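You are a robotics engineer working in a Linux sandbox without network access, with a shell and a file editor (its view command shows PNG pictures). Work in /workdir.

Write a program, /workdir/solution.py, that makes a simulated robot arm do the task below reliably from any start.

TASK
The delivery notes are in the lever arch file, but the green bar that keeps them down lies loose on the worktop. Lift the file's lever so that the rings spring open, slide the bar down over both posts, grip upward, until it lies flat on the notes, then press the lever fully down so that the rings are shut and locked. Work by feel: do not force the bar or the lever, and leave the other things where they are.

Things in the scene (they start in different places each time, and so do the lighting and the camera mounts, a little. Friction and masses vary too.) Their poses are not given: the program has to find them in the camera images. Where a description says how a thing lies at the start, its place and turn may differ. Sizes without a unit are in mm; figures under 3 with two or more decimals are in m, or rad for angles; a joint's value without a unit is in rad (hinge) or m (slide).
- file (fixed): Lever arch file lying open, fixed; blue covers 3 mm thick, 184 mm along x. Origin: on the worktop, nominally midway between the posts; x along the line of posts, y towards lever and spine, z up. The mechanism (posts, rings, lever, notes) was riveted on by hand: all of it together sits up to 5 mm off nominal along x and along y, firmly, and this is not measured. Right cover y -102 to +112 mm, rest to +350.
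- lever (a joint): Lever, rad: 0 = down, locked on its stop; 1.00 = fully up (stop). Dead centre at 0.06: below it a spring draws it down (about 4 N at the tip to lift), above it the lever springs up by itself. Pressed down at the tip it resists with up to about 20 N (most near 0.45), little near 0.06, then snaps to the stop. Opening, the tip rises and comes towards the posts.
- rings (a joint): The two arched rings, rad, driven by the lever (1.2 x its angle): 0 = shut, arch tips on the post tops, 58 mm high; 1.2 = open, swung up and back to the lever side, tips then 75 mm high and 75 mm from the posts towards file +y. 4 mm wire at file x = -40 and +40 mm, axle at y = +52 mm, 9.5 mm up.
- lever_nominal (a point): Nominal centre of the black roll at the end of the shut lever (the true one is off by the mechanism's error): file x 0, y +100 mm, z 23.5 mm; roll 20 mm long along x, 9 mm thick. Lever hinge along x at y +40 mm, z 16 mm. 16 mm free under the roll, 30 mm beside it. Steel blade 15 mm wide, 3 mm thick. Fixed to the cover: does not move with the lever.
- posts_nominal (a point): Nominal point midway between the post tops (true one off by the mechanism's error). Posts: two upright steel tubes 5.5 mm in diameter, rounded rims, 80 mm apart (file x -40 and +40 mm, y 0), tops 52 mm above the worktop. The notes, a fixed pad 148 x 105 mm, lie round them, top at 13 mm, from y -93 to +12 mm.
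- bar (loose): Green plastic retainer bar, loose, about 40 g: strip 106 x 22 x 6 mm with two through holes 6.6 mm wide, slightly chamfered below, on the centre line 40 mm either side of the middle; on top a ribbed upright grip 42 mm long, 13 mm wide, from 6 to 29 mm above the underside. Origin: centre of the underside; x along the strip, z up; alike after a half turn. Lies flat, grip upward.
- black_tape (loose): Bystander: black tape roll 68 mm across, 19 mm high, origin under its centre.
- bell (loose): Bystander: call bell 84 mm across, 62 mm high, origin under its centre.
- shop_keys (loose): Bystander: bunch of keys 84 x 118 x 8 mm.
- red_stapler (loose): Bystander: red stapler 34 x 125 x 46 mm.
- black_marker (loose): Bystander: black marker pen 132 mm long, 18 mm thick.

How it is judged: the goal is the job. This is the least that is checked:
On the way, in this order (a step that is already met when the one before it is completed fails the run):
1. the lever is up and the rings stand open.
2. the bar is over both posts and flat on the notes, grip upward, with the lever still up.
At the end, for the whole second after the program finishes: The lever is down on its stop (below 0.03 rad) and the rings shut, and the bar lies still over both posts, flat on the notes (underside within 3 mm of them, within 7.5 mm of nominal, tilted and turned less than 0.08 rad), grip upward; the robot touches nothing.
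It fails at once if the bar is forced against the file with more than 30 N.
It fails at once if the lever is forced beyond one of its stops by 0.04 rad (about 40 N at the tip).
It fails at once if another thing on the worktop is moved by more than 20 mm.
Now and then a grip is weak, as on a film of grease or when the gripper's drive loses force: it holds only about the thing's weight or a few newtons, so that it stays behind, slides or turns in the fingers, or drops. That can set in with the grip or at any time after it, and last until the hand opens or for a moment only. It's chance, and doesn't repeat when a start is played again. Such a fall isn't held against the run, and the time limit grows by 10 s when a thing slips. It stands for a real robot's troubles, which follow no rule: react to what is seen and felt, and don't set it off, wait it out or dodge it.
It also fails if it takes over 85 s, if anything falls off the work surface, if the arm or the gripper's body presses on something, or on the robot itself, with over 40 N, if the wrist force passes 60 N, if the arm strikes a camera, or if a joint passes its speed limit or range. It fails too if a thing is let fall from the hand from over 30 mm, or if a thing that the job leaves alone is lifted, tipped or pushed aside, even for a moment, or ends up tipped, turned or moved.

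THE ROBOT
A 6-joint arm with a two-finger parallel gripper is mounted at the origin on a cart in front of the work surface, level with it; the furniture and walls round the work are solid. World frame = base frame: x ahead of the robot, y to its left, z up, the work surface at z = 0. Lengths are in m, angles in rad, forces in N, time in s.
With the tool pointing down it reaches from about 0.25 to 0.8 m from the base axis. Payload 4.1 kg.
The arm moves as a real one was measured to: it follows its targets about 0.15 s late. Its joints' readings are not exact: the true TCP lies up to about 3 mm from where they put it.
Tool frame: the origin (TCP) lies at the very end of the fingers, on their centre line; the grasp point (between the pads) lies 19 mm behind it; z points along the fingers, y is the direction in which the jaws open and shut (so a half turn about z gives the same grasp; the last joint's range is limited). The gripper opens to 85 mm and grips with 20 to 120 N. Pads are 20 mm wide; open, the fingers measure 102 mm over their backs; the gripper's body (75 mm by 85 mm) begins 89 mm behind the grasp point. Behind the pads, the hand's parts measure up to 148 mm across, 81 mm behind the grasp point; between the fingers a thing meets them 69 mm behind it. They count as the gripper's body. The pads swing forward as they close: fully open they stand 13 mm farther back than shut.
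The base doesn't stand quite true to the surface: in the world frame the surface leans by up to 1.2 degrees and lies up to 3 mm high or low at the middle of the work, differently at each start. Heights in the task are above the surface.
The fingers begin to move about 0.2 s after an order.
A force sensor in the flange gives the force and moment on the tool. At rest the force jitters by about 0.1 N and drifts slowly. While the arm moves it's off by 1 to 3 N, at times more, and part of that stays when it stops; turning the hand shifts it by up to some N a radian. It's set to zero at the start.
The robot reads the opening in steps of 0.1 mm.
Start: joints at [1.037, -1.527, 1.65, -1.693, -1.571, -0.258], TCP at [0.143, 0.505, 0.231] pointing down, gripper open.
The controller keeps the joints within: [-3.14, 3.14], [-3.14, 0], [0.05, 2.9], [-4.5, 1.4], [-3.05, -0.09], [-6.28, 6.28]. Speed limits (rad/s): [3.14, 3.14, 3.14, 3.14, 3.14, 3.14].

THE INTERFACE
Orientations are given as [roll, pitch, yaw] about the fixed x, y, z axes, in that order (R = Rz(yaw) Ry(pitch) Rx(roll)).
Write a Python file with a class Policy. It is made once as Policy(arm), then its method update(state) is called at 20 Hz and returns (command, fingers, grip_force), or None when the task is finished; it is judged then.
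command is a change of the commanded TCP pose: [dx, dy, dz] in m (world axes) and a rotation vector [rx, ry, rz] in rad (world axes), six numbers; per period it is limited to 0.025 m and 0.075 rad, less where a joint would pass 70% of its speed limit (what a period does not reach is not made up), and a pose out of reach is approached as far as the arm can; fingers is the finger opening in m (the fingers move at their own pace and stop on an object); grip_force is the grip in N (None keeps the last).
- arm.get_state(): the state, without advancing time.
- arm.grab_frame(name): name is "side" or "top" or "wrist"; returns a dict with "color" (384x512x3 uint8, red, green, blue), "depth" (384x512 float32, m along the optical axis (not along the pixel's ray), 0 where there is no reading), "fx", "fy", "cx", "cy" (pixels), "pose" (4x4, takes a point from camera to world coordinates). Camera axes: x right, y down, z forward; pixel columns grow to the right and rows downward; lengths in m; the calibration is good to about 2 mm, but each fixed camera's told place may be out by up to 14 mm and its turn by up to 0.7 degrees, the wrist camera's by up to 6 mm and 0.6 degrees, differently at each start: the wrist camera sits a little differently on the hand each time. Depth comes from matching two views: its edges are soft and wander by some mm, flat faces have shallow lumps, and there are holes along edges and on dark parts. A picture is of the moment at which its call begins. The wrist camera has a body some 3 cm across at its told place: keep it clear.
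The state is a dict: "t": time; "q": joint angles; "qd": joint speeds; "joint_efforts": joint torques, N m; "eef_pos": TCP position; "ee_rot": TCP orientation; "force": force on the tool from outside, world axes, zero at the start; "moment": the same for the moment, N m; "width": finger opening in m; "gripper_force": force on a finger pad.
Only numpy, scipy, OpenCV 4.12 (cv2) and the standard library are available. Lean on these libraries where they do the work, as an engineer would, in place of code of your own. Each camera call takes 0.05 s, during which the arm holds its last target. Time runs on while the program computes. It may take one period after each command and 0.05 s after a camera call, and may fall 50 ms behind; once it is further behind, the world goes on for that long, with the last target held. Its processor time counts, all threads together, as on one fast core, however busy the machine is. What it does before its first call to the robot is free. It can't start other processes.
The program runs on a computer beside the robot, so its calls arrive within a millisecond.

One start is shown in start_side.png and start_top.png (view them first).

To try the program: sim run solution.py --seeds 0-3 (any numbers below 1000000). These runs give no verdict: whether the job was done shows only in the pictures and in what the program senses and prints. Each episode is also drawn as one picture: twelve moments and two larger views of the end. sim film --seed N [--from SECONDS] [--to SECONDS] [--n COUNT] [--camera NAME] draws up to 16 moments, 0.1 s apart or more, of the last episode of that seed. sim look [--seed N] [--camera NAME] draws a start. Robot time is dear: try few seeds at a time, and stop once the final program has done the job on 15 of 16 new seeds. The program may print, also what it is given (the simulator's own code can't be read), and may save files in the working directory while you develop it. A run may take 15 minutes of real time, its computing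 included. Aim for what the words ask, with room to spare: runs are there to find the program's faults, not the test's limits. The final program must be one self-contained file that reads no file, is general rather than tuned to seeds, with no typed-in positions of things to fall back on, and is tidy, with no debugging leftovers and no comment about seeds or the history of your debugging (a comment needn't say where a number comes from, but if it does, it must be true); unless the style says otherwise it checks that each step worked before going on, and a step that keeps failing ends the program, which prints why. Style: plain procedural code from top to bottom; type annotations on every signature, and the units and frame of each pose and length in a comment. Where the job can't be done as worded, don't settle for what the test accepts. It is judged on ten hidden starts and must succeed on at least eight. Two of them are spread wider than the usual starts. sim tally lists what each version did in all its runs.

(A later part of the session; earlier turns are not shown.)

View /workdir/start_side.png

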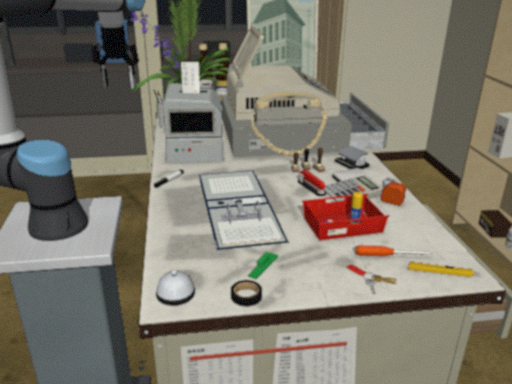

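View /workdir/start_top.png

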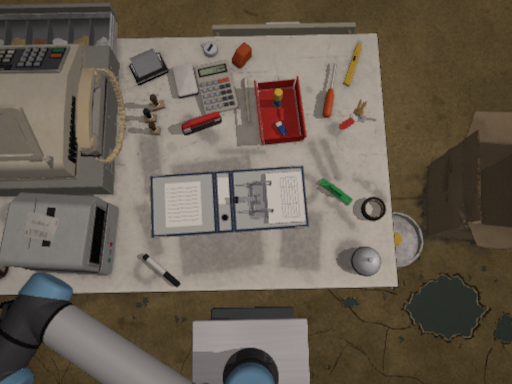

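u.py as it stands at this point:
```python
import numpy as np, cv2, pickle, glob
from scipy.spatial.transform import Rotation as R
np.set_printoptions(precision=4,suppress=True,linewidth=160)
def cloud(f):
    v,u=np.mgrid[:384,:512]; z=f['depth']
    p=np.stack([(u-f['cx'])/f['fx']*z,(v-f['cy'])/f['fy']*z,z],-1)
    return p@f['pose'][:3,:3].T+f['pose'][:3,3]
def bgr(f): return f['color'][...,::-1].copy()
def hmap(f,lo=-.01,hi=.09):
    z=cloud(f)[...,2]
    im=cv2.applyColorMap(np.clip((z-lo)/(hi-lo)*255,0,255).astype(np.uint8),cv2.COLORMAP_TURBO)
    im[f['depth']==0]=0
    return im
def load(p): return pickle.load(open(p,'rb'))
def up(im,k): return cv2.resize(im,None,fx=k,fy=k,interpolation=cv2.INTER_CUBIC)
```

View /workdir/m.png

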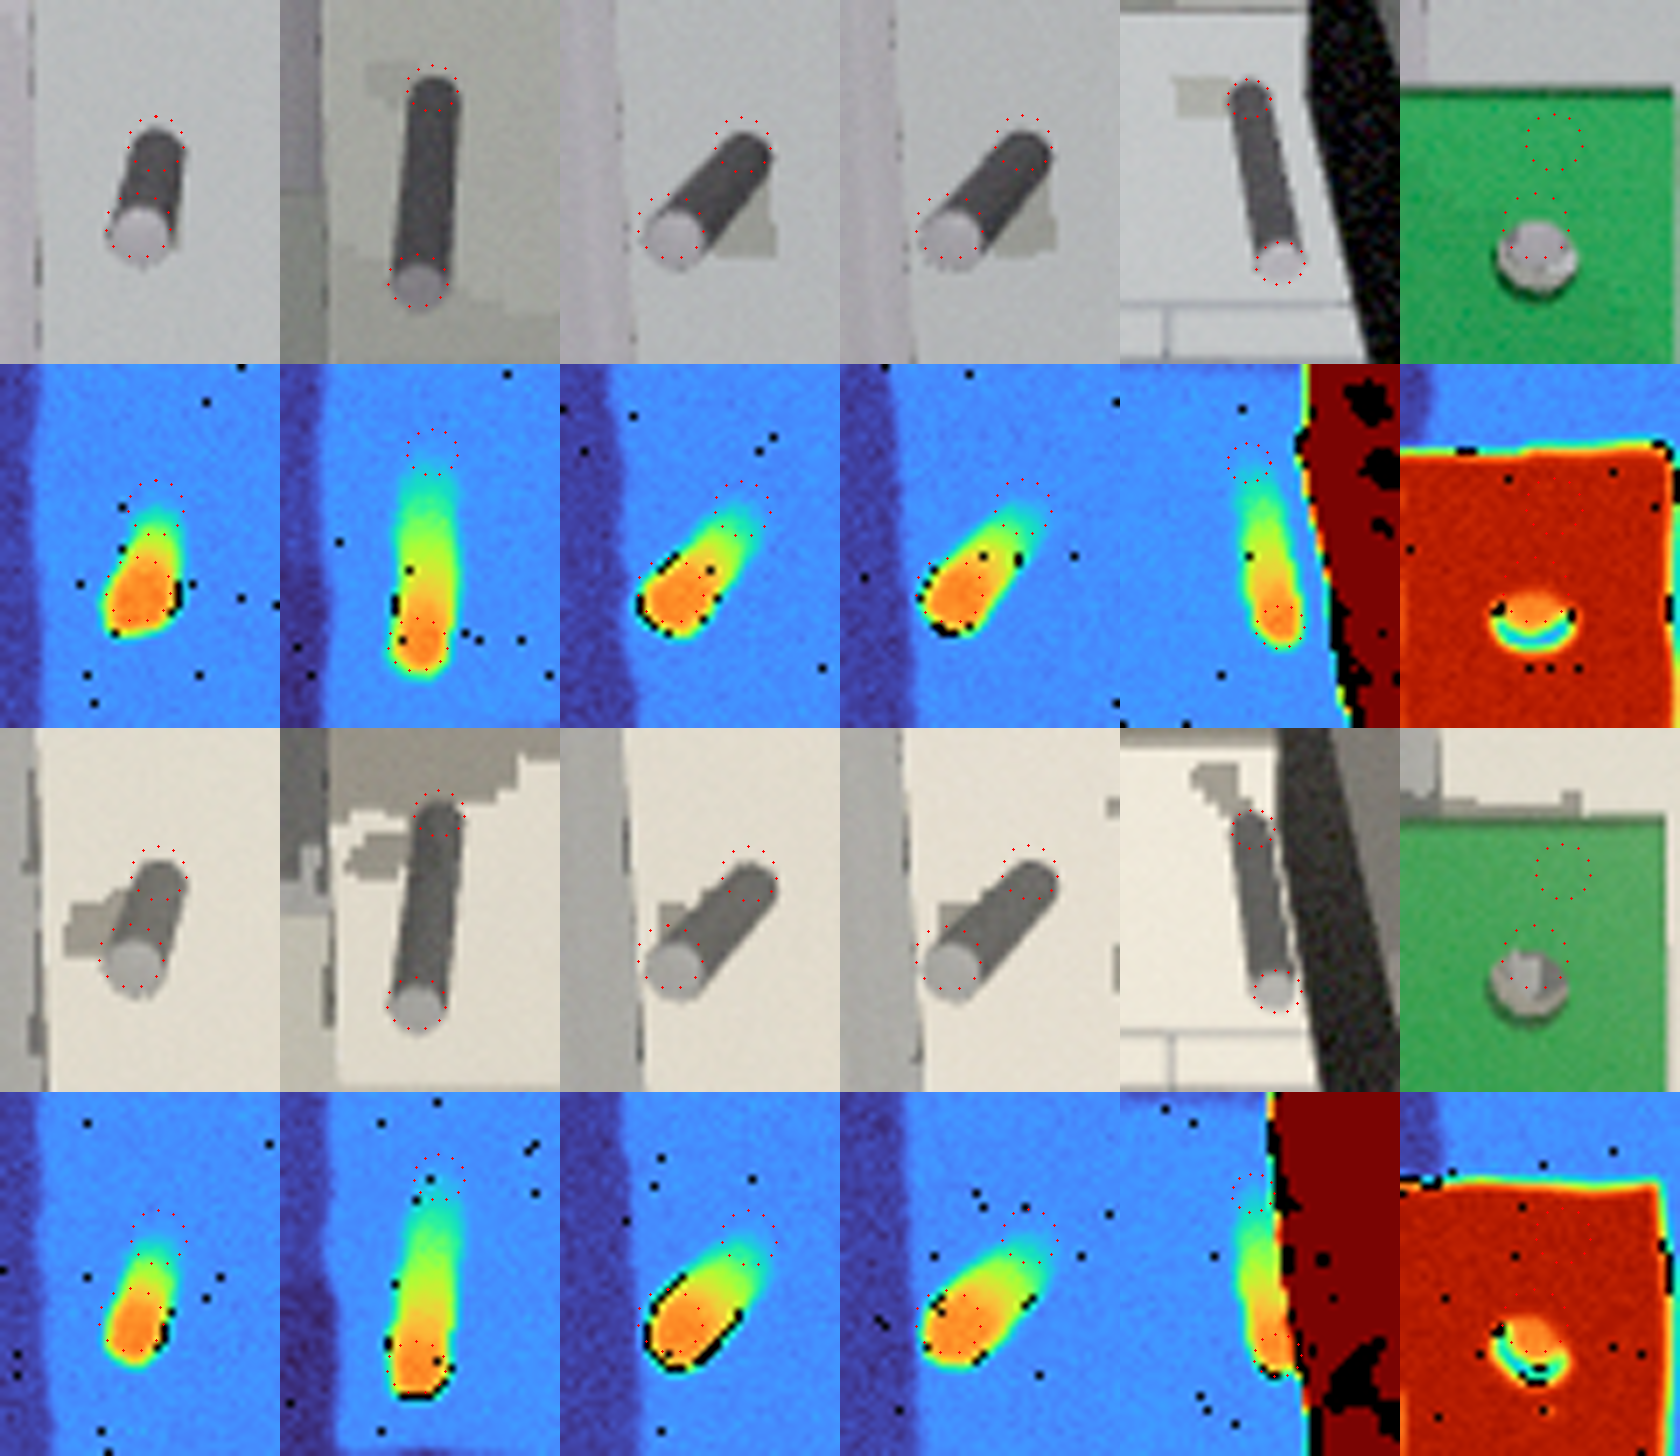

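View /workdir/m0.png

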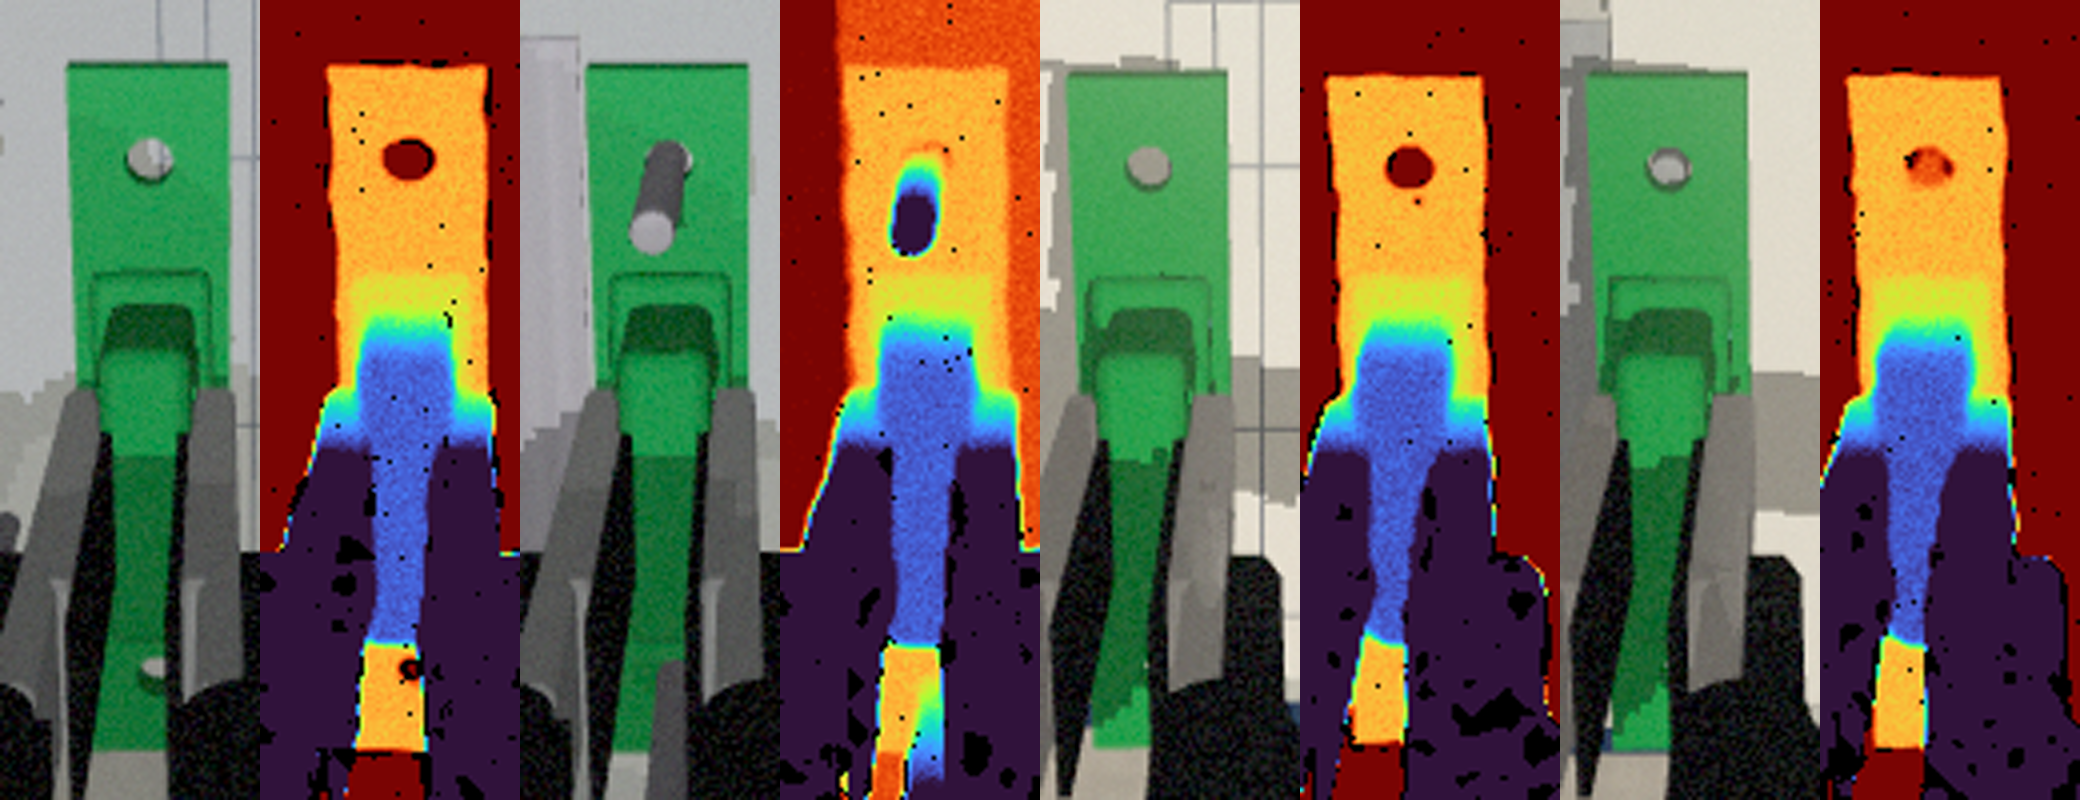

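```bash
cd /workdir; cat > solution.py <<'E'
"""Open a lever arch file, slide the retainer bar down over its posts and lock the rings.

Units: m, rad, N, s. A pose is a 4x4 matrix taking points from a thing's own frame to a parent
frame. The frames are:
  world   the robot's base frame.
  file    origin on the worktop midway between the posts, x along them, y towards the lever, z up.
  bar     origin at the centre of the underside, x along the strip, z towards the grip.
  tool    origin at the fingertips, z along the fingers, y along the jaws' travel.
  camera  x right, y down, z forward.

The steps are generators: each yield hands the robot one period's command. `job` is the whole task.
"""
from dataclasses import dataclass
from typing import Any, Generator, Optional, Sequence, TypeVar

import cv2
import numpy as np
from scipy import ndimage, optimize
from scipy.spatial.transform import Rotation

Array = np.ndarray
Command = tuple[Array, float, float]  # change of the tool pose (m, rad, world), opening m, grip N
Result = TypeVar("Result")
Steps = Generator[Command, None, Result]

PERIOD = 0.05  # s

# The file: m, file frame.
COVER_HALF_WIDTH = 0.092
COVER_Y = (-0.102, 0.112, 0.350)  # right edge, fold, left edge
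COVER_TOP = 0.003
NOTES_TOP = 0.013
POST_X = 0.040
POST_TOP = 0.052
POST_RADIUS = 0.00275
HINGE = np.array([0.0, 0.040, 0.016])
ROLL_SHUT = np.array([0.0, 0.100, 0.0235])
ROLL_RADIUS = 0.0045
ROLL_HALF_LENGTH = 0.010
LEVER_UP = 1.0  # rad

# The bar: m, bar frame. Its strip, the foot of its grip and its grip as (centre, half size).
BAR_BOXES = np.array([[[0, 0, 0.003], [0.053, 0.011, 0.003]],
                      [[0, 0, 0.007], [0.025, 0.0085, 0.001]],
                      [[0, 0, 0.0175], [0.021, 0.0065, 0.0115]]])
STRIP_TOP = 0.006
HOLE_RADIUS = 0.0033
GRASP_HEIGHT = 0.012  # of the fingertips above the underside

# The hand.
WIDE_OPEN = 0.085  # m, keeps the fingers out of the wrist camera's way
GRIP_FORCE = 50.0  # N
EMPTY_WIDTH = 0.004  # m, a smaller opening means that the bar has gone
LOOK_HEIGHT = 0.11  # m, file frame: fingertips clear of the open rings and the bystanders
HOVER_HEIGHT = 0.083  # m, file frame: fingertips over the posts, to see them and the held bar
CONTACT_FORCE = 3.5  # N
TRIES = 4


class Stop(Exception):
    """The job cannot go on; the message says why."""


@dataclass
class Robot:
    arm: Any
    state: dict
    target: Array  # commanded pose, tool in world
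    told_mount: Array  # camera in tool, as the robot reports it
    mount: Array  # camera in tool, as calibrated
    opening: float = WIDE_OPEN  # m, commanded


@dataclass
class View:
    color: Array  # red, green, blue, scaled so that the picture's bright surfaces are about 1
    depth: Array  # m along the optical axis, 0 without a reading
    lens: Array  # 3x3 camera matrix, pixels
    pose: Array  # camera in world


# ---------------------------------------------------------------- geometry

def pose(position: Sequence[float] = (0, 0, 0), turn: Sequence[float] = (0, 0, 0)) -> Array:
    """Pose from a position (m) and a rotation vector (rad), both in the parent frame."""
    matrix = np.eye(4)
    matrix[:3, :3] = Rotation.from_rotvec(turn).as_matrix()
    matrix[:3, 3] = position
    return matrix


def carry_over(matrix: Array, points: Array) -> Array:
    """Points (m) taken from a pose's own frame to its parent frame."""
    return np.asarray(points) @ matrix[:3, :3].T + matrix[:3, 3]


def inverse(matrix: Array) -> Array:
    return np.linalg.inv(matrix)


def turn_between(start: Array, end: Array) -> Array:
    """Rotation vector (rad, parent frame) that turns one pose into another."""
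    return Rotation.from_matrix(end[:3, :3] @ start[:3, :3].T).as_rotvec()


def heading(matrix: Array) -> float:
    """Direction (rad) of a pose's x axis about the parent's z axis."""
    return float(np.arctan2(matrix[1, 0], matrix[0, 0]))


def hand_at(frame: Array, position: Sequence[float], yaw: float) -> Array:
    """Tool in world, pointing down at a position (m) and yaw (rad) in `frame` (a pose in world)."""
    return frame @ pose(position, (0, 0, yaw)) @ pose(turn=(np.pi, 0, 0))


def roll_centre(angle: float) -> Array:
    """Centre of the lever's roll (m, file frame) at a lever angle (rad)."""
    return HINGE + Rotation.from_rotvec((angle, 0, 0)).apply(ROLL_SHUT - HINGE)


# ---------------------------------------------------------------- motion

def tool_pose(state: dict) -> Array:
    """Measured pose, tool in world."""
    return pose(state["eef_pos"], Rotation.from_euler("xyz", state["ee_rot"]).as_rotvec())


def command(robot: Robot, goal: Array) -> Steps[None]:
    """Spend one period with `goal` (tool in world) as the target."""
    change = np.r_[goal[:3, 3] - robot.target[:3, 3], turn_between(robot.target, goal)]
    robot.target = goal
    yield change, robot.opening, GRIP_FORCE


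def wait(robot: Robot, seconds: float) -> Steps[None]:
    for _ in range(round(seconds / PERIOD)):
        yield from command(robot, robot.target)


def between(start: Array, end: Array, share: float) -> Array:
    """The pose a share of the way from one pose to another."""
    step = pose(turn=share * turn_between(start, end)) @ start
    step[:3, 3] = start[:3, 3] + share * (end[:3, 3] - start[:3, 3])
    return step


def move(robot: Robot, goal: Array, speed: float = 0.35) -> Steps[None]:
    """Move smoothly through free air to `goal` (tool in world) at a peak `speed` (m/s)."""
    start = robot.target
    turn_speed = 1.35  # rad/s, peak
    seconds = 1.5 * max(np.linalg.norm(goal[:3, 3] - start[:3, 3]) / speed,
                        np.linalg.norm(turn_between(start, goal)) / turn_speed, 0.2)
    for time in np.linspace(0, 1, int(np.ceil(seconds / PERIOD)) + 1)[1:]:
        yield from command(robot, between(start, goal, time * time * (3 - 2 * time)))


def settle(robot: Robot) -> Steps[None]:
    """Wait in free air until the arm has reached its target."""
    for _ in range(20):
        yield from command(robot, robot.target)
        now = tool_pose(robot.state)
        if (np.linalg.norm(now[:3, 3] - robot.target[:3, 3]) < 0.0002
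                and np.linalg.norm(turn_between(now, robot.target)) < 0.001):
            return
    robot.target = now  # the controller dropped part of a command


def set_fingers(robot: Robot, opening: float) -> Steps[None]:
    """Order an opening (m) and wait until the fingers have stopped."""
    robot.opening = opening
    yield from wait(robot, 0.3)
    for _ in range(20):
        before = robot.state["width"]
        yield from wait(robot, PERIOD)
        if abs(robot.state["width"] - before) < 0.0002:
            return


def rise(robot: Robot, file: Array, height: float) -> Steps[None]:
    """Move the fingertips straight up or down to `height` (m, file frame)."""
    now = inverse(file) @ robot.target
    yield from move(robot, file @ pose((0, 0, height - now[2, 3])) @ now, 0.2)


def resting_force(robot: Robot) -> Steps[Array]:
    """The force reading (N, world) with nothing touched, to be taken off later readings."""
    readings = []
    for _ in range(3):
        yield from wait(robot, PERIOD)
        readings.append(robot.state["force"])
    return np.mean(readings, axis=0)


def feel_along(robot: Robot, path: Sequence[Array], zero: Array, limit: float) -> Steps[bool]:
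    """Follow poses (tool in world), one a period. False if a force over `limit` (N) ended that.

    The target runs ahead of the arm, so on contact it is pulled back to behind the arm.
    """
    for goal in [*path, *[path[-1]] * 3]:
        yield from command(robot, goal)
        if np.linalg.norm(robot.state["force"] - zero) > limit:
            yield from command(robot, between(goal, tool_pose(robot.state), 2.0))
            return False
    return True


def feel_towards(robot: Robot, goal: Array, speed: float, zero: Array, limit: float) -> Steps[bool]:
    """`feel_along` a straight line to `goal` (tool in world) at `speed` (m/s)."""
    count = int(np.linalg.norm(goal[:3, 3] - robot.target[:3, 3]) / (speed * PERIOD)) + 1
    path = [between(robot.target, goal, share) for share in np.linspace(0, 1, count + 1)[1:]]
    return (yield from feel_along(robot, path, zero, limit))


# ---------------------------------------------------------------- pictures

def grab(robot: Robot, camera: str) -> View:
    frame = robot.arm.grab_frame(camera)
    color = frame["color"].astype(np.float32) + 2
    sample = color[::4, ::4].reshape(-1, 3)
    brightness = sample.sum(axis=1)
    white = np.median(sample[brightness >= np.percentile(brightness, 75)], axis=0)
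    lens = np.array([[frame["fx"], 0, frame["cx"]], [0, frame["fy"], frame["cy"]], [0, 0, 1]])
    correction = inverse(robot.told_mount) @ robot.mount if camera == "wrist" else np.eye(4)
    return View(color / white, frame["depth"], lens, frame["pose"] @ correction)


def look(robot: Robot, goal: Array) -> Steps[View]:
    """Move to `goal` (tool in world) and take a wrist picture at rest."""
    yield from move(robot, goal)
    yield from settle(robot)
    return grab(robot, "wrist")


def cloud(view: View, frame: Array) -> Array:
    """Each pixel's point (m) in `frame` (a pose in world); NaN without a depth reading."""
    rows, columns = np.indices(view.depth.shape)
    depth = np.where(view.depth > 0, view.depth, np.nan)
    rays = np.dstack([columns, rows, np.ones_like(rows)]) @ inverse(view.lens).T
    return carry_over(inverse(frame) @ view.pose, rays * depth[..., None])


def sample(view: View, image: Array, frame: Array, points: Array) -> Array:
    """Values of `image` where the view sees `points` (m, in `frame`, a pose in world)."""
    pixels = carry_over(inverse(view.pose) @ frame, points) @ view.lens.T
    rows_columns = [pixels[..., 1] / pixels[..., 2], pixels[..., 0] / pixels[..., 2]]
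    return ndimage.map_coordinates(image, rows_columns, order=1, mode="nearest")


def blueness(view: View) -> Array:
    red, _, blue = cv2.split(view.color)
    return (blue - red) / (blue + red)


def segment(start: Array, end: Array, outward: Sequence[float], count: int) -> Array:
    """Outline rows (point in m, unit vector to the brighter side) along a straight edge."""
    return np.c_[np.linspace(start, end, count), np.tile(outward, (count, 1))]


def arc(centre: Sequence[float], radius: float, angles: Array, sign: float) -> Array:
    """Outline rows along a level circle (m, rad), brighter outside (+1) or inside (-1)."""
    radial = np.c_[np.cos(angles), np.sin(angles), np.zeros_like(angles)]
    return np.c_[centre + radius * radial, sign * radial]


def snap(view: View, image: Array, guess: Array, outline: Array, reach: float,
         turning: bool = False) -> tuple[Array, float]:
    """Slide a thing in its own xy plane until its outline lies on the edges in `image`.

    `guess` is the thing's pose in world, at most `reach` (m) out. Returns the better pose and the
    mean contrast across the outline.
    """
    smooth = cv2.GaussianBlur(image, (0, 0), 0.6)
    probe = 0.0006 * outline[:, 3:]  # m, about a pixel
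    pairs = np.array([outline[:, :3] + probe, outline[:, :3] - probe])

    def shifted(shift: Array) -> Array:  # x and y in mm, then the turn in units of 0.02 rad
        return guess @ pose((*shift[:2] / 1000, 0), (0, 0, 0.02 * shift[2] if turning else 0))

    def darkening(shift: Array) -> float:
        bright, dark = sample(view, smooth, shifted(shift), pairs)
        return float(np.mean(dark - bright))

    ticks = np.arange(-reach, reach + 1e-6, 0.0005)
    grid = np.stack(np.meshgrid(ticks, ticks, [0.0]), axis=-1).reshape(-1, 3)
    bright, dark = sample(view, smooth, guess, pairs[:, None] + grid[:, None])
    start = 1000 * grid[np.argmax((bright - dark).mean(axis=1))][:3 if turning else 2]
    simplex = np.vstack([start, start + 0.3 * np.eye(len(start))])
    best = optimize.minimize(darkening, start, method="Nelder-Mead",
                             options={"initial_simplex": simplex, "xatol": 0.02})
    return shifted(best.x), -best.fun


def level(frame: Array, points: Array) -> Array:
    """`frame` (a pose in world) tilted and raised onto the main plane among points (m, in it)."""
    points = points[np.abs(points[:, 2] - np.median(points[:, 2])) < 0.02]
    terms = np.c_[points[:, :2], np.ones(len(points))]
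    inliers = np.ones(len(points), bool)
    for tolerance in (0.008, 0.004, 0.002, 0.002):  # m
        plane = np.linalg.lstsq(terms[inliers], points[inliers, 2], rcond=None)[0]
        inliers = np.abs(terms @ plane - points[:, 2]) < tolerance
    return frame @ pose((0, 0, plane[2]), (plane[1], -plane[0], 0))


# ---------------------------------------------------------------- finding the file

def survey_file(view: View) -> Array:
    """The file's pose in world, to about 30 mm, from the blue rim of its covers seen from above."""
    points = cloud(view, np.eye(4))
    low = np.abs(points[..., 2]) < 0.04
    worktop = level(np.eye(4), points[low][::7])
    cell, side, half = 0.004, 300, 66  # m per map cell; cells across the map and half the template
    corner = np.array([-0.1, -0.6])  # m, worktop frame: the map covers the arm's reach
    rows, columns = np.indices((side, side))
    plan = np.dstack([corner[0] + cell * columns, corner[1] + cell * rows, 0 * rows + COVER_TOP])
    blue = sample(view, np.clip(blueness(view), 0, 0.2) * low, worktop, plan).astype(np.float32)

    middle = (COVER_Y[0] + COVER_Y[2]) / 2
    rim = np.array([COVER_HALF_WIDTH, COVER_Y[2] - middle]) - 0.003  # m, the rim's centre line
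    best_score, best = 0.0, None
    for yaw in np.radians(np.arange(-90, 90, 2)):
        corners = cv2.boxPoints(((half, half), tuple(2 * rim / cell), np.degrees(yaw)))
        template = np.zeros((2 * half + 1, 2 * half + 1), np.uint8)
        cv2.polylines(template, [np.int32(16 * corners)], True, 1, thickness=2, shift=4)
        scores = cv2.matchTemplate(blue, template / np.float32(template.sum()), cv2.TM_CCORR)
        _, score, _, place = cv2.minMaxLoc(scores)
        if score > best_score:
            best_score = score
            best = worktop @ pose((*corner + cell * (np.array(place) + half), 0), (0, 0, yaw))
    if best_score < 0.025:
        raise Stop("the file is not to be seen")

    def notes_height(file: Array) -> float:  # m, file frame
        x, y, z = carry_over(inverse(file), points[low]).T
        return float(np.mean(z[(np.abs(x) < 0.06) & (np.abs(y + 0.04) < 0.04)]))

    return max((best @ pose(turn=(0, 0, yaw)) @ pose((0, -middle, 0)) for yaw in (0, np.pi)),
               key=notes_height)


def measure_file(view: View, guess: Array) -> Array:
    """The file's pose in world from a wrist view of the shut lever.

    The worktop gives the tilt and height, the covers' rim the turn and the roll the place.
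    """
    points = cloud(view, guess)
    x, _, z = np.moveaxis(np.abs(points), -1, 0)
    file = level(guess, points[(x > 0.115) & (x < 0.2) & (z < 0.025)][::3])

    points = cloud(view, file)
    x, _, z = np.moveaxis(np.abs(points), -1, 0)
    rim = points[(blueness(view) > 0.15) & (x < 0.14) & (z < 0.007)]

    def sharpness(yaw: float) -> float:  # greatest when the rim's strips run along the axes
        turned = carry_over(pose(turn=(0, 0, -yaw)), rim)
        counts = [np.histogram(turned[:, axis], 2000, (-0.5, 0.5))[0] for axis in (0, 1)]
        return float(np.sum(ndimage.gaussian_filter1d(np.float64(counts), 2, order=1) ** 2))

    file = file @ pose(turn=(0, 0, max(np.radians(np.arange(-5, 5, 0.1)), key=sharpness)))

    points = cloud(view, file)
    near = np.all(np.abs(points - ROLL_SHUT + (0, 0.01, 0)) < (0.05, 0.06, 0.008), axis=-1)
    lever = points[largest_patch(near)]
    if len(lever) < 200:
        raise Stop("the shut lever is not to be seen")
    end = np.percentile(lever[:, 1], 99) - ROLL_RADIUS
    file = file @ pose((np.median(lever[:, 0]), end - ROLL_SHUT[1], 0))

    along, across = np.array([ROLL_HALF_LENGTH, 0, 0]), np.array([0, ROLL_RADIUS, 0])
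    outline = np.vstack(
        [segment(ROLL_SHUT + s * across - 0.8 * along, ROLL_SHUT + s * across + 0.8 * along,
                 (0, s, 0), 16) for s in (-1, 1)]
        + [segment(ROLL_SHUT + s * along - 0.6 * across, ROLL_SHUT + s * along + 0.6 * across,
                   (s, 0, 0), 10) for s in (-1, 1)])
    file, contrast = snap(view, view.color[..., 2].copy(), file, outline, 0.007)
    if contrast < 0.05:
        raise Stop("the lever's roll is not to be seen")
    return file


def largest_patch(mask: Array) -> Array:
    labels, count = ndimage.label(mask)
    return labels == 1 + np.argmax(np.bincount(labels.ravel())[1:]) if count else mask


def lever_angle(view: View, file: Array) -> float:
    """The lever's angle (rad) from the depth points on its blade; NaN if they are hidden."""
    x, y, z = np.moveaxis(cloud(view, file) - HINGE, -1, 0)
    radius = np.hypot(y, z)
    blade = (np.abs(x) < 0.005) & (radius > 0.035) & (radius < 0.055) & (y > 0) & (z > 0)
    if blade.sum() < 30:
        return float("nan")
    shut = ROLL_SHUT - HINGE
    return float(np.median(np.arctan2(z[blade], y[blade])) - np.arctan2(shut[2], shut[1]))


def measure_posts(view: View, file: Array) -> Array:
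    """The file's pose in world, put onto the two bare posts, which show dark against the notes."""
    camera = carry_over(inverse(file), view.pose[:3, 3])  # m, file frame
    brightness = view.color.mean(axis=2)
    feet = []  # m, file frame
    for x in (POST_X, -POST_X):
        facing = np.arctan2(camera[1], camera[0] - x)
        front = facing + np.linspace(-1.2, 1.2, 15)
        edges = [arc((0, 0, NOTES_TOP), POST_RADIUS, front, 1),
                 arc((0, 0, POST_TOP), POST_RADIUS, front, -1)]
        edges += [arc((0, 0, z), POST_RADIUS, facing + np.array([-np.pi, np.pi]) / 2, 1)
                  for z in np.linspace(NOTES_TOP + 0.002, POST_TOP - 0.006, 15)]
        post, contrast = snap(view, brightness, file @ pose((x, 0, 0)), np.vstack(edges), 0.004)
        if contrast < 0.03:
            raise Stop("a post is not to be seen")
        feet.append(carry_over(inverse(file), post[:3, 3]))
    span = feet[0] - feet[1]
    if abs(np.linalg.norm(span) - 2 * POST_X) > 0.002:
        raise Stop("what was taken for the posts is not 80 mm apart")
    # The post nearer the camera is seen most steeply, so its place is the better known.
    return file @ pose(feet[0], (0, 0, np.arctan2(span[1], span[0]))) @ pose((-POST_X, 0, 0))


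# ---------------------------------------------------------------- finding the bar

def green_mask(view: View) -> Array:
    red, green, blue = cv2.split(view.color)
    return (green > 1.3 * red + 0.02) & (green > 1.2 * blue + 0.02)


def green_points(view: View, file: Array) -> Array:
    """Points (m, file frame) of the largest green thing near the worktop."""
    points = cloud(view, file)
    green = green_mask(view) & (points[..., 2] > -0.02) & (points[..., 2] < 0.13)
    return points[green & largest_patch(ndimage.binary_dilation(green, iterations=4))]


def bar_distance(points: Array) -> Array:
    """Signed distance (m) of points (m, bar frame) from the bar's surface."""
    beyond = np.abs(points[:, None] - BAR_BOXES[:, 0]) - BAR_BOXES[:, 1]
    outside = np.linalg.norm(np.maximum(beyond, 0), axis=2)
    return np.min(outside + np.minimum(beyond.max(axis=2), 0), axis=1)


def fit_bar(points: Array, guesses: Sequence[Array]) -> Optional[Array]:
    """The bar's pose in the frame of `points` (m) and `guesses`; None if it does not fit them."""
    points = points[::len(points) // 400 + 1]

    def misfit(change: Array, guess: Array) -> Array:
        return bar_distance(carry_over(inverse(guess @ pose(change[:3], change[3:])), points))

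    fits = [optimize.least_squares(misfit, np.zeros(6), args=(guess,), loss="soft_l1", max_nfev=25,
                                   f_scale=0.0005, x_scale=[1, 1, 1, 50, 20, 20], ftol=1e-3)
            for guess in guesses]
    fit, guess = min(zip(fits, guesses), key=lambda pair: pair[0].cost)
    if np.percentile(np.abs(fit.fun), 70) > 0.0015:
        return None
    return guess @ pose(fit.x[:3], fit.x[3:])


def measure_loose_bar(view: View, file: Array) -> Optional[Array]:
    """The bar's pose in the file frame, however it lies; None unless all of it is seen."""
    points = green_points(view, file)
    if len(points) < 500:
        return None
    along = np.linalg.svd(points - points.mean(axis=0), full_matrices=False)[2][0]
    along = along if along[0] > 0 else -along
    ends = np.percentile(points @ along, (0.5, 99.5))
    if ends[1] - ends[0] < 0.09:
        return None
    centre = points.mean(axis=0) + along * (ends.mean() - np.mean(points @ along))
    axes = pose(centre, (0, 0, np.arctan2(along[1], along[0]))) @ pose(
        turn=(0, -np.arcsin(along[2]), 0))
    rolls = (0, -1.7, 1.7)  # rad: upright, or on either side
    return fit_bar(points, [axes @ pose(turn=(roll, 0, 0)) @ pose((0, 0, -0.012)) for roll in rolls])


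def measure_held_bar(view: View, tool: Array) -> Optional[Array]:
    """The bar's pose in the tool frame (`tool` is in world); None if it is not in the fingers."""
    points = cloud(view, tool)
    inner = ndimage.binary_erosion(green_mask(view), iterations=2)
    points = points[inner & np.all(np.abs(points) < (0.07, 0.015, 0.06), axis=-1)]
    if len(points) < 500:
        return None
    bar = fit_bar(points, [pose((0, 0, GRASP_HEIGHT), (np.pi, 0, 0))])
    if bar is None:
        return None
    # Depth gives the height and tilt; the outline of the end nearer the camera gives the rest.
    length, width, _ = BAR_BOXES[0, 1]
    edges = [segment((0.018, s * width, STRIP_TOP), (length - 0.002, s * width, STRIP_TOP),
                     (0, s, 0), 40) for s in (-1, 1)]
    edges += [segment((length, -0.008, STRIP_TOP), (length, 0.008, STRIP_TOP), (1, 0, 0), 12),
              arc((POST_X, 0, STRIP_TOP), HOLE_RADIUS, np.radians(np.arange(0, 360, 10)), -1)]
    square = pose(turn=(0, 0, -heading(bar))) @ bar
    square[:3, 3] = bar[:3, 3]
    red, green, _ = cv2.split(view.color)
    bar, contrast = snap(view, red - green, tool @ square, np.vstack(edges), 0.004, turning=True)
    return inverse(tool) @ bar if contrast > 0.04 else None


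def is_seated(bar: Array) -> bool:
    """Whether the bar (a pose in the file frame) lies over both posts, flat on the notes."""
    holes = carry_over(bar, [(POST_X, 0, 0), (-POST_X, 0, 0)])
    errors = np.abs(np.abs(holes) - (POST_X, 0, NOTES_TOP))
    return bool(np.all(errors < (0.004, 0.004, 0.002)) and bar[2, 2] > np.cos(0.08))


# ---------------------------------------------------------------- the steps

def leave_start(robot: Robot) -> Steps[None]:
    """Come along the front of the desk, since the start is beside its tall machines."""
    start = robot.target[:3, 3]  # m, world
    yield from move(robot, pose((0.04, -0.4 * start[1], 0.04)) @ robot.target, 0.45)


def calibrate(robot: Robot, file: Array) -> Steps[Array]:
    """Correct the camera mount and return the file's pose in world, given a rough one.

    The file is measured with the hand at two turns; the mount's tilt and sideways shift are those
    that make both measurements agree. Touching the shut lever then gives its height.
    """
    sightings = []  # (tool in world, file in camera)
    for yaw in (0, np.pi / 2):
        view = yield from look(robot, hand_at(file, (0, ROLL_SHUT[1] + 0.01, LOOK_HEIGHT), yaw))
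        file = measure_file(view, file)
        sightings.append((view.pose @ inverse(robot.mount), inverse(view.pose) @ file))

    def mount(error: Array) -> Array:  # shift (m) and tilt (rad) about the tool's x and y
        return pose((*error[:2], 0), (*error[2:], 0)) @ robot.told_mount

    def disagreement(error: Array) -> Array:
        first, second = (tool @ mount(error) @ seen for tool, seen in sightings)
        return carry_over(first - second, [ROLL_SHUT, ROLL_SHUT + (0, 0, 0.1)]).ravel()

    robot.mount = mount(optimize.least_squares(disagreement, np.zeros(4)).x)
    file = sightings[1][0] @ robot.mount @ sightings[1][1]

    top = ROLL_SHUT + (0, 0, ROLL_RADIUS)  # m, file frame
    doubt = np.array([0, 0, 0.010])  # m, file frame
    robot.opening = 0.0
    yield from move(robot, hand_at(file, top + doubt, np.pi / 2), 0.15)
    yield from settle(robot)
    zero = yield from resting_force(robot)
    if (yield from feel_towards(robot, hand_at(file, top - doubt, np.pi / 2), 0.007, zero, 3.0)):
        raise Stop("the lever was not felt where it was seen")
    squeeze = 0.0004  # m, give of the fingers and the lever's stop when the touch is felt
    error = carry_over(inverse(file), robot.state["eef_pos"])[2] + squeeze - top[2]
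    robot.mount = pose((0, 0, -error)) @ robot.mount
    file = file @ pose((0, 0, error))
    yield from rise(robot, file, top[2] + 0.006)
    return file


def open_lever(robot: Robot, file: Array) -> Steps[Array]:
    """Take the roll by its ends and lead it up its arc. Returns the file's pose, put on the posts."""
    def holding(angle: float) -> Array:  # tool in world, fingertips 8 mm below the roll's centre
        return hand_at(file, roll_centre(angle) - (0, 0, 0.008), np.pi / 2)

    clear = 2 * ROLL_HALF_LENGTH + 0.014  # m, opening
    for _ in range(TRIES):
        robot.opening = clear
        yield from move(robot, hand_at(file, ROLL_SHUT + (0, 0, 0.012), np.pi / 2), 0.2)
        yield from set_fingers(robot, clear)
        yield from move(robot, holding(0), 0.07)
        yield from settle(robot)
        zero = yield from resting_force(robot)
        yield from set_fingers(robot, 0.0)
        if robot.state["width"] > ROLL_HALF_LENGTH:
            # Slowly over the dead centre; the spring does the last bit, onto the upper stop.
            angles = np.r_[np.linspace(0, 0.1, 10), np.linspace(0.12, 0.92 * LEVER_UP, 36)]
            yield from feel_along(robot, [holding(angle) for angle in angles], zero, 25.0)
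        yield from set_fingers(robot, clear)
        yield from rise(robot, file, LOOK_HEIGHT)
        robot.opening = WIDE_OPEN
        yield from move(robot, hand_at(file, (0, 0, LOOK_HEIGHT), 0))
        view = yield from look(robot, hand_at(file, (0, 0, HOVER_HEIGHT), 0))
        angle = lever_angle(view, file)
        if angle > 0.85 * LEVER_UP:
            return measure_posts(view, file)
        print(f"the lever is not up (seen at {angle:.2f} rad)")
        yield from rise(robot, file, LOOK_HEIGHT)
        yield from move(robot, hand_at(file, (0, ROLL_SHUT[1], LOOK_HEIGHT), np.pi / 2))
    raise Stop("the lever does not come up")


def find_bar(robot: Robot, file: Array, place: Array, yaw: float) -> Steps[Array]:
    """The bar's pose in the file frame, looking first over `place` (m) at `yaw` (rad, file frame)."""
    robot.opening = WIDE_OPEN
    yield from rise(robot, file, LOOK_HEIGHT)
    for _ in range(TRIES):
        view = yield from look(robot, hand_at(file, (*place[:2], LOOK_HEIGHT), yaw))
        bar = measure_loose_bar(view, file)
        if bar is not None:
            return bar
        points = green_points(view, file)
        if len(points) < 100:
            yield from look(robot, hand_at(file, (*place[:2], 2 * LOOK_HEIGHT), yaw))
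            views = [grab(robot, camera) for camera in ("wrist", "top", "side")]
            points = max((green_points(view, file) for view in views), key=len)
        place, yaw = rough_bar(points)
    raise Stop("the bar's pose cannot be made out")


def rough_bar(points: Array) -> tuple[Array, float]:
    """Middle (m) and direction (rad, within a quarter turn of x) of green points, in their frame."""
    if len(points) < 30:
        raise Stop("the bar is not to be seen")
    along = np.linalg.svd(points[:, :2] - points[:, :2].mean(axis=0), full_matrices=False)[2][0]
    yaw = (np.arctan2(along[1], along[0]) + np.pi / 2) % np.pi - np.pi / 2
    return points.mean(axis=0), float(yaw)


def pick_up(robot: Robot, file: Array, bar: Array) -> Steps[bool]:
    """Take the bar (a pose in the file frame) by its grip and lift it. False if that failed."""
    grasp = hand_at(file @ bar, (0, 0, GRASP_HEIGHT), 0)
    in_file = bar[2, 3] > COVER_TOP or np.linalg.norm(bar[:2, 3]) < 0.1  # it may be on a post
    robot.opening = 0.028
    above = grasp @ pose((0, 0, -0.022))
    yield from move(robot, pose((0, 0, robot.target[2, 3] - above[2, 3])) @ above)
    yield from move(robot, above, 0.2)
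    yield from settle(robot)
    zero = yield from resting_force(robot)
    if not (yield from feel_towards(robot, grasp, 0.01 if in_file else 0.025, zero, 6.0)):
        print("the fingers met something beside the bar")
        return False
    yield from set_fingers(robot, 0.0)
    if in_file:
        off_posts = pose((0, 0, max(POST_TOP + 0.004 - bar[2, 3], 0.004))) @ grasp
        if not (yield from feel_towards(robot, off_posts, 0.02, zero, 12.0)):
            print("the bar is stuck")
            return False
    yield from rise(robot, file, HOVER_HEIGHT if bar[1, 3] < 0 else LOOK_HEIGHT)
    return robot.state["width"] > EMPTY_WIDTH


def slide_down(robot: Robot, file: Array, held: Array, aim: Array) -> Steps[float]:
    """Lower the bar (`held`, in the tool frame) at `aim` (m, file xy) until something is felt.

    Sideways pushes from the posts are yielded to. Returns the underside's height (m, file frame).
    """
    def tool_for(place: Array) -> Array:
        return file @ pose(place) @ inverse(held)

    def height_now() -> float:
        return float((inverse(file) @ tool_pose(robot.state) @ held)[2, 3])

    place = np.array([*aim, POST_TOP + 0.004])  # m, file frame
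    yield from move(robot, tool_for(place), 0.04)
    yield from settle(robot)
    zero = yield from resting_force(robot)
    while place[2] > NOTES_TOP - 0.004 and robot.state["width"] > EMPTY_WIDTH:
        force = file[:3, :3].T @ (robot.state["force"] - zero)  # N, file frame
        if force[2] > CONTACT_FORCE or np.linalg.norm(force) > 3 * CONTACT_FORCE:
            height = height_now()
            yield from command(robot, tool_for((*place[:2], height + 0.0004)))
            yield from wait(robot, 0.2)
            return height
        push = force[:2] - np.clip(force[:2], -1.2, 1.2)  # N, less the sensor's wander
        place[:2] += 0.0005 * push * PERIOD  # 0.5 mm/s per N
        place[2] -= (0.003 if place[2] < NOTES_TOP + 0.002 else 0.006) * PERIOD
        yield from command(robot, tool_for(place))
    return height_now()


def thread_bar(robot: Robot, file: Array) -> Steps[None]:
    """Bring the held bar over the posts and slide it down, or else lay it down for a new grip."""
    carrying = carry_over(inverse(file), robot.target[:3, 3])[2]  # m, file frame
    yield from move(robot, hand_at(file, (0, 0, carrying), 0), 0.3)
    for aim in 0.001 * np.array([(0, 0), (0, 0), (1, 0), (-1, 0), (0, 1), (0, -1)]):  # m, file xy
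        yield from settle(robot)
        view = grab(robot, "wrist")
        if robot.state["width"] < EMPTY_WIDTH:
            print("the bar has slipped out of the fingers")
            return
        held = measure_held_bar(view, view.pose @ inverse(robot.mount))
        if held is None or held[2, 2] > -np.cos(0.25):
            print("the bar has turned in the fingers")
            break
        height = yield from slide_down(robot, file, held, aim)
        if height < NOTES_TOP + 0.003 or robot.state["width"] < EMPTY_WIDTH:
            return
        print(f"the bar stopped {1000 * (height - NOTES_TOP):.0f} mm above the notes")
        if height < POST_TOP - 0.008:
            return
        yield from move(robot, pose((0, 0, 0.010)) @ robot.target, 0.04)
    yield from lay_down(robot, file)


def lay_down(robot: Robot, file: Array) -> Steps[None]:
    """Lower the held bar onto the notes in front of the posts."""
    yield from rise(robot, file, LOOK_HEIGHT)
    yield from move(robot, hand_at(file, (0, -0.05, LOOK_HEIGHT), 0))
    yield from rise(robot, file, NOTES_TOP + 0.06)
    yield from settle(robot)
    zero = yield from resting_force(robot)
    low = hand_at(file, (0, -0.05, NOTES_TOP + STRIP_TOP), 0)
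    yield from feel_towards(robot, low, 0.008, zero, CONTACT_FORCE)


def seat_bar(robot: Robot, file: Array, place: Array, yaw: float) -> Steps[None]:
    """Get the bar, lying about `place` (m) at `yaw` (rad, file frame), flat over both posts."""
    bar = yield from find_bar(robot, file, place, yaw)
    for _ in range(TRIES):
        if bar[2, 2] < np.cos(0.7):
            raise Stop("the bar has fallen over")
        if (yield from pick_up(robot, file, bar)):
            yield from thread_bar(robot, file)
        yield from set_fingers(robot, 0.028)
        hand = inverse(file) @ robot.target
        bar = yield from find_bar(robot, file, hand[:3, 3], heading(hand))
        if is_seated(bar):
            return
        print("the bar is not on the posts yet")
    raise Stop("the bar does not go down over the posts")


def shut_lever(robot: Robot, file: Array) -> Steps[View]:
    """Press the roll down its arc with the shut fingertips. Returns a view of the result."""
    def pressing(angle: float) -> Array:  # tool in world, the roll rolling under the fingertips
        return hand_at(file, roll_centre(angle) + (0, -ROLL_RADIUS * angle, ROLL_RADIUS), np.pi / 2)

    for _ in range(TRIES):
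        robot.opening = 0.0
        start = pressing(LEVER_UP + 0.1)
        yield from move(robot, pose((0, 0, LOOK_HEIGHT - start[2, 3])) @ start)
        yield from move(robot, start, 0.1)
        yield from settle(robot)
        zero = yield from resting_force(robot)
        over_spring = [pressing(angle) for angle in np.linspace(LEVER_UP + 0.1, 0.12, 60)]
        if (yield from feel_along(robot, over_spring, zero, 32.0)):
            onto_stop = [pressing(angle) for angle in np.linspace(0.12, 0.0, 24)]
            yield from feel_along(robot, onto_stop, zero, 15.0)
        yield from rise(robot, file, LOOK_HEIGHT)
        robot.opening = WIDE_OPEN
        view = yield from look(robot, hand_at(file, (0, 0.02, LOOK_HEIGHT), np.pi / 2))
        angle = lever_angle(view, file)
        if abs(angle) < 0.06:
            return view
        print(f"the lever is not down (seen at {angle:.2f} rad)")
    raise Stop("the lever does not lock")


def job(robot: Robot) -> Steps[None]:
    overview = grab(robot, "top")
    file = survey_file(overview)  # pose in world
    place, yaw = rough_bar(green_points(overview, file))  # m, rad, file frame
    yield from leave_start(robot)
    file = yield from calibrate(robot, file)
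    posts = yield from open_lever(robot, file)  # the file's pose in world, best at the posts
    yield from seat_bar(robot, posts, place, yaw)
    view = yield from shut_lever(robot, file)
    bar = measure_loose_bar(view, posts)
    if bar is None or not is_seated(bar):
        raise Stop("the lever is locked, but the bar is not seen flat on the notes")
    print("done: the bar is on the notes and the rings are locked")


class Policy:
    def __init__(self, arm: Any) -> None:
        state = arm.get_state()
        tool = tool_pose(state)
        mount = inverse(tool) @ arm.grab_frame("wrist")["pose"]
        self.robot = Robot(arm, state, tool, mount, mount)
        self.steps = job(self.robot)

    def update(self, state: dict) -> Optional[Command]:
        self.robot.state = state
        try:
            return next(self.steps, None)
        except Stop as reason:
            print(f"stopped: {reason}")
            return None
E
cat > t1.py <<'E'
from u import *
import solution as S, time, types
def V(f):
    r=types.SimpleNamespace(arm=types.SimpleNamespace(grab_frame=lambda c:f)); return S.grab(r,'top')
def sp(T): return str((T[:3,3]*1e3).round(2))+str(np.degrees(R.from_matrix(T[:3,:3]).as_euler('xyz')).round(2)) if T is not None else None
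inv=np.linalg.inv
_snap=S.snap
def snap(*a,**k):
    r=_snap(*a,**k); print('   snap',sp(inv(a[2])@r[0]),round(r[1],3)); return r
S.snap=snap
if __name__=='__main__':
 for p in sorted(glob.glob('d/ex2*')):
  sh,log=load(p); D={f['label']:f for f in sh}
  t=time.time(); F0=S.survey_file(V(D['top'])); print('survey',sp(F0),time.time()-t, S.rough_bar(S.green_points(V(D['top']),F0)))
  for l in('v1','v2'):
    t=time.time(); F=S.measure_file(V(D[l]),F0); print(l,sp(F),time.time()-t,S.lever_angle(V(D[l]),F))
  F=D['posts']['F']
  for l in('posts_hi','posts','posts_off'):
    t=time.time(); P=S.measure_posts(V(D[l]),F); print(l,sp(inv(F)@P),time.time()-t,S.lever_angle(V(D[l]),F))
  t=time.time(); print('bar',sp(S.measure_loose_bar(V(D['bar']),F)),time.time()-t)
  for l in('gripped','lifted','hover_off','hover','in'):
    t=time.time(); b=S.measure_held_bar(V(D[l]),D[l]['tool']); print(l,sp(b),'in file',sp(inv(F)@D[l]['tool']@b),time.time()-t)
E
OMP_NUM_THREADS=1 python3 t1.py
```

```text
survey [431.65 -51.93   5.23][-0.11  0.64 -2.  ] 0.15966081619262695 (array([-0.0061, -0.2234,  0.0113]), -0.8853990879788673)
   snap [-0.41  0.45 -0.  ][0. 0. 0.] 0.487
v1 [436.52 -55.44   6.94][ 0.12  0.99 -1.3 ] 0.09894323348999023 0.07333989478643348
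   snap [0.01 0.92 0.  ][-0.  0.  0.] 0.385
v2 [439.27 -53.91   7.6 ][-0.24  0.98 -1.2 ] 0.09592032432556152 0.06949927988535252
   snap [-1.29 -0.34  0.  ][-0.  0. -0.] 0.346
   snap [-1.51 -0.3  -0.  ][-0.  0. -0.] 0.276
posts_hi [-1.29 -0.32  0.  ][ 0.    0.   -0.03] 0.0197904109954834 1.0599114324285928
   snap [-1.24 -0.17  0.  ][-0.  0. -0.] 0.4
   snap [-1.29 -0.19  0.  ][-0.  0. -0.] 0.299
posts [-1.24 -0.18  0.  ][0.   0.   0.01] 0.019657135009765625 1.0657351602081473
   snap [-1.53 -0.18  0.  ][-0.  0. -0.] 0.385
   snap [-1.49 -0.17  0.  ][-0.  0. -0.] 0.284
posts_off [-1.53 -0.18  0.  ][ 0.    0.   -0.01] 0.018435001373291016 1.0604820006949365
bar [ -15.17 -216.92   -0.81][ -3.72   0.14 -50.75] 0.0659933090209961
   snap [ 0.67  0.16 -0.  ][ 0.    0.   -0.06] 0.529
gripped [ 0.02  0.62 13.27][178.79  -0.07   0.06] in file [ -15.18 -218.19   -1.  ][ -1.21   0.03 -51.34] 0.04192090034484863
   snap [ 0.77 -0.01  0.  ][-0.    0.   -0.05] 0.533
lifted [ 0.01  0.53 13.23][179.7   -0.28   0.05] in file [ -15.27 -217.95   66.63][ -0.3    0.28 -51.33] 0.0418391227722168
   snap [ 0.72 -0.27  0.  ][ 0.  0. -0.] 0.506
hover_off [ 0.02  0.58 13.29][179.4  -0.1   0. ] in file [ -0.04 -30.6   58.67][-0.59  0.1  -0.01] 0.04380393028259277
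   snap [ 0.77 -0.51 -0.  ][0.   0.   0.03] 0.516
hover [-0.07  0.54 13.22][179.9   -0.26  -0.03] in file [-0.12 -0.61 58.74][-0.1   0.26  0.03] 0.046289920806884766
   snap [ 0.64 -0.53  0.  ][-0.    0.    0.02] 0.484
in [-0.08  0.37 13.19][-179.24   -0.05   -0.02] in file [-0.12 -0.34 12.48][0.73 0.03 0.04] 0.05301523208618164
survey [ 452.87 -107.28   -6.95][0.6  1.02 6.01] 0.13321876525878906 (array([ 0.0649, -0.2139,  0.0099]), -0.3509195740328721)
   snap [-0.54  0.21 -0.  ][0. 0. 0.] 0.271
v1 [ 460.01 -125.86    1.19][-0.07  1.16  6.61] 0.08414506912231445 0.06987317675703851
   snap [-0.07  0.64 -0.  ][ 0.  0. -0.] 0.361
v2 [ 460.11 -132.03    1.79][-0.34  1.13  6.71] 0.08435988426208496 0.06687642975102247
   snap [-1.38 -0.16 -0.  ][ 0.  0. -0.] 0.268
   snap [-1.78 -0.04 -0.  ][ 0.  0. -0.] 0.304
posts_hi [-1.38 -0.1  -0.  ][ 0.    0.   -0.08] 0.016286849975585938 1.0651391609876588
   snap [-1.31  0.   -0.  ][ 0.  0. -0.] 0.281
   snap [-1.42 -0.04  0.  ][ 0.  0. -0.] 0.295
posts [-1.31 -0.02 -0.  ][0.   0.   0.03] 0.017381668090820312 1.0634645077671587
   snap [-1.5  -0.07 -0.  ][ 0.  0. -0.] 0.359
   snap [-1.39  0.01 -0.  ][ 0.  0. -0.] 0.172
posts_off [-1.5  -0.03 -0.  ][ 0.    0.   -0.06] 0.017873525619506836 1.061297769069451
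bar [  63.7  -212.42   -0.61][  2.89   0.03 -19.89] 0.05345630645751953
   snap [0.4  0.05 0.  ][0.   0.   0.22] 0.379
gripped [ 0.41  0.44 12.95][-179.87   -0.12   -0.22] in file [  64.24 -212.65   -0.68][  0.11   0.09 -20.02] 0.04024076461791992
   snap [0.21 0.17 0.  ][0.   0.   0.27] 0.381
lifted [ 0.35  0.58 12.89][178.93  -0.28  -0.27] in file [  64.04 -212.61   66.97][ -1.08   0.28 -19.97] 0.03844809532165527
   snap [ 0.26 -1.29  0.  ][0.   0.   0.26] 0.368
hover_off [ 0.33  0.47 12.89][179.86  -0.04  -0.26] in file [  0.33 -30.5   59.09][-0.13  0.04  0.25] 0.04002642631530762
   snap [ 0.23  0.29 -0.  ][0.   0.   0.29] 0.366
hover [ 0.32  0.58 12.76][178.84  -0.28  -0.29] in file [ 0.3  -0.64 59.21][-1.16  0.29  0.29] 0.04105257987976074
   snap [ 0.43 -0.65  0.  ][0.   0.   0.32] 0.345
in [ 0.29  0.48 12.91][179.78  -0.19  -0.32] in file [ 0.79 -0.88 51.16][-0.3   0.09  0.32] 0.04013848304748535
```

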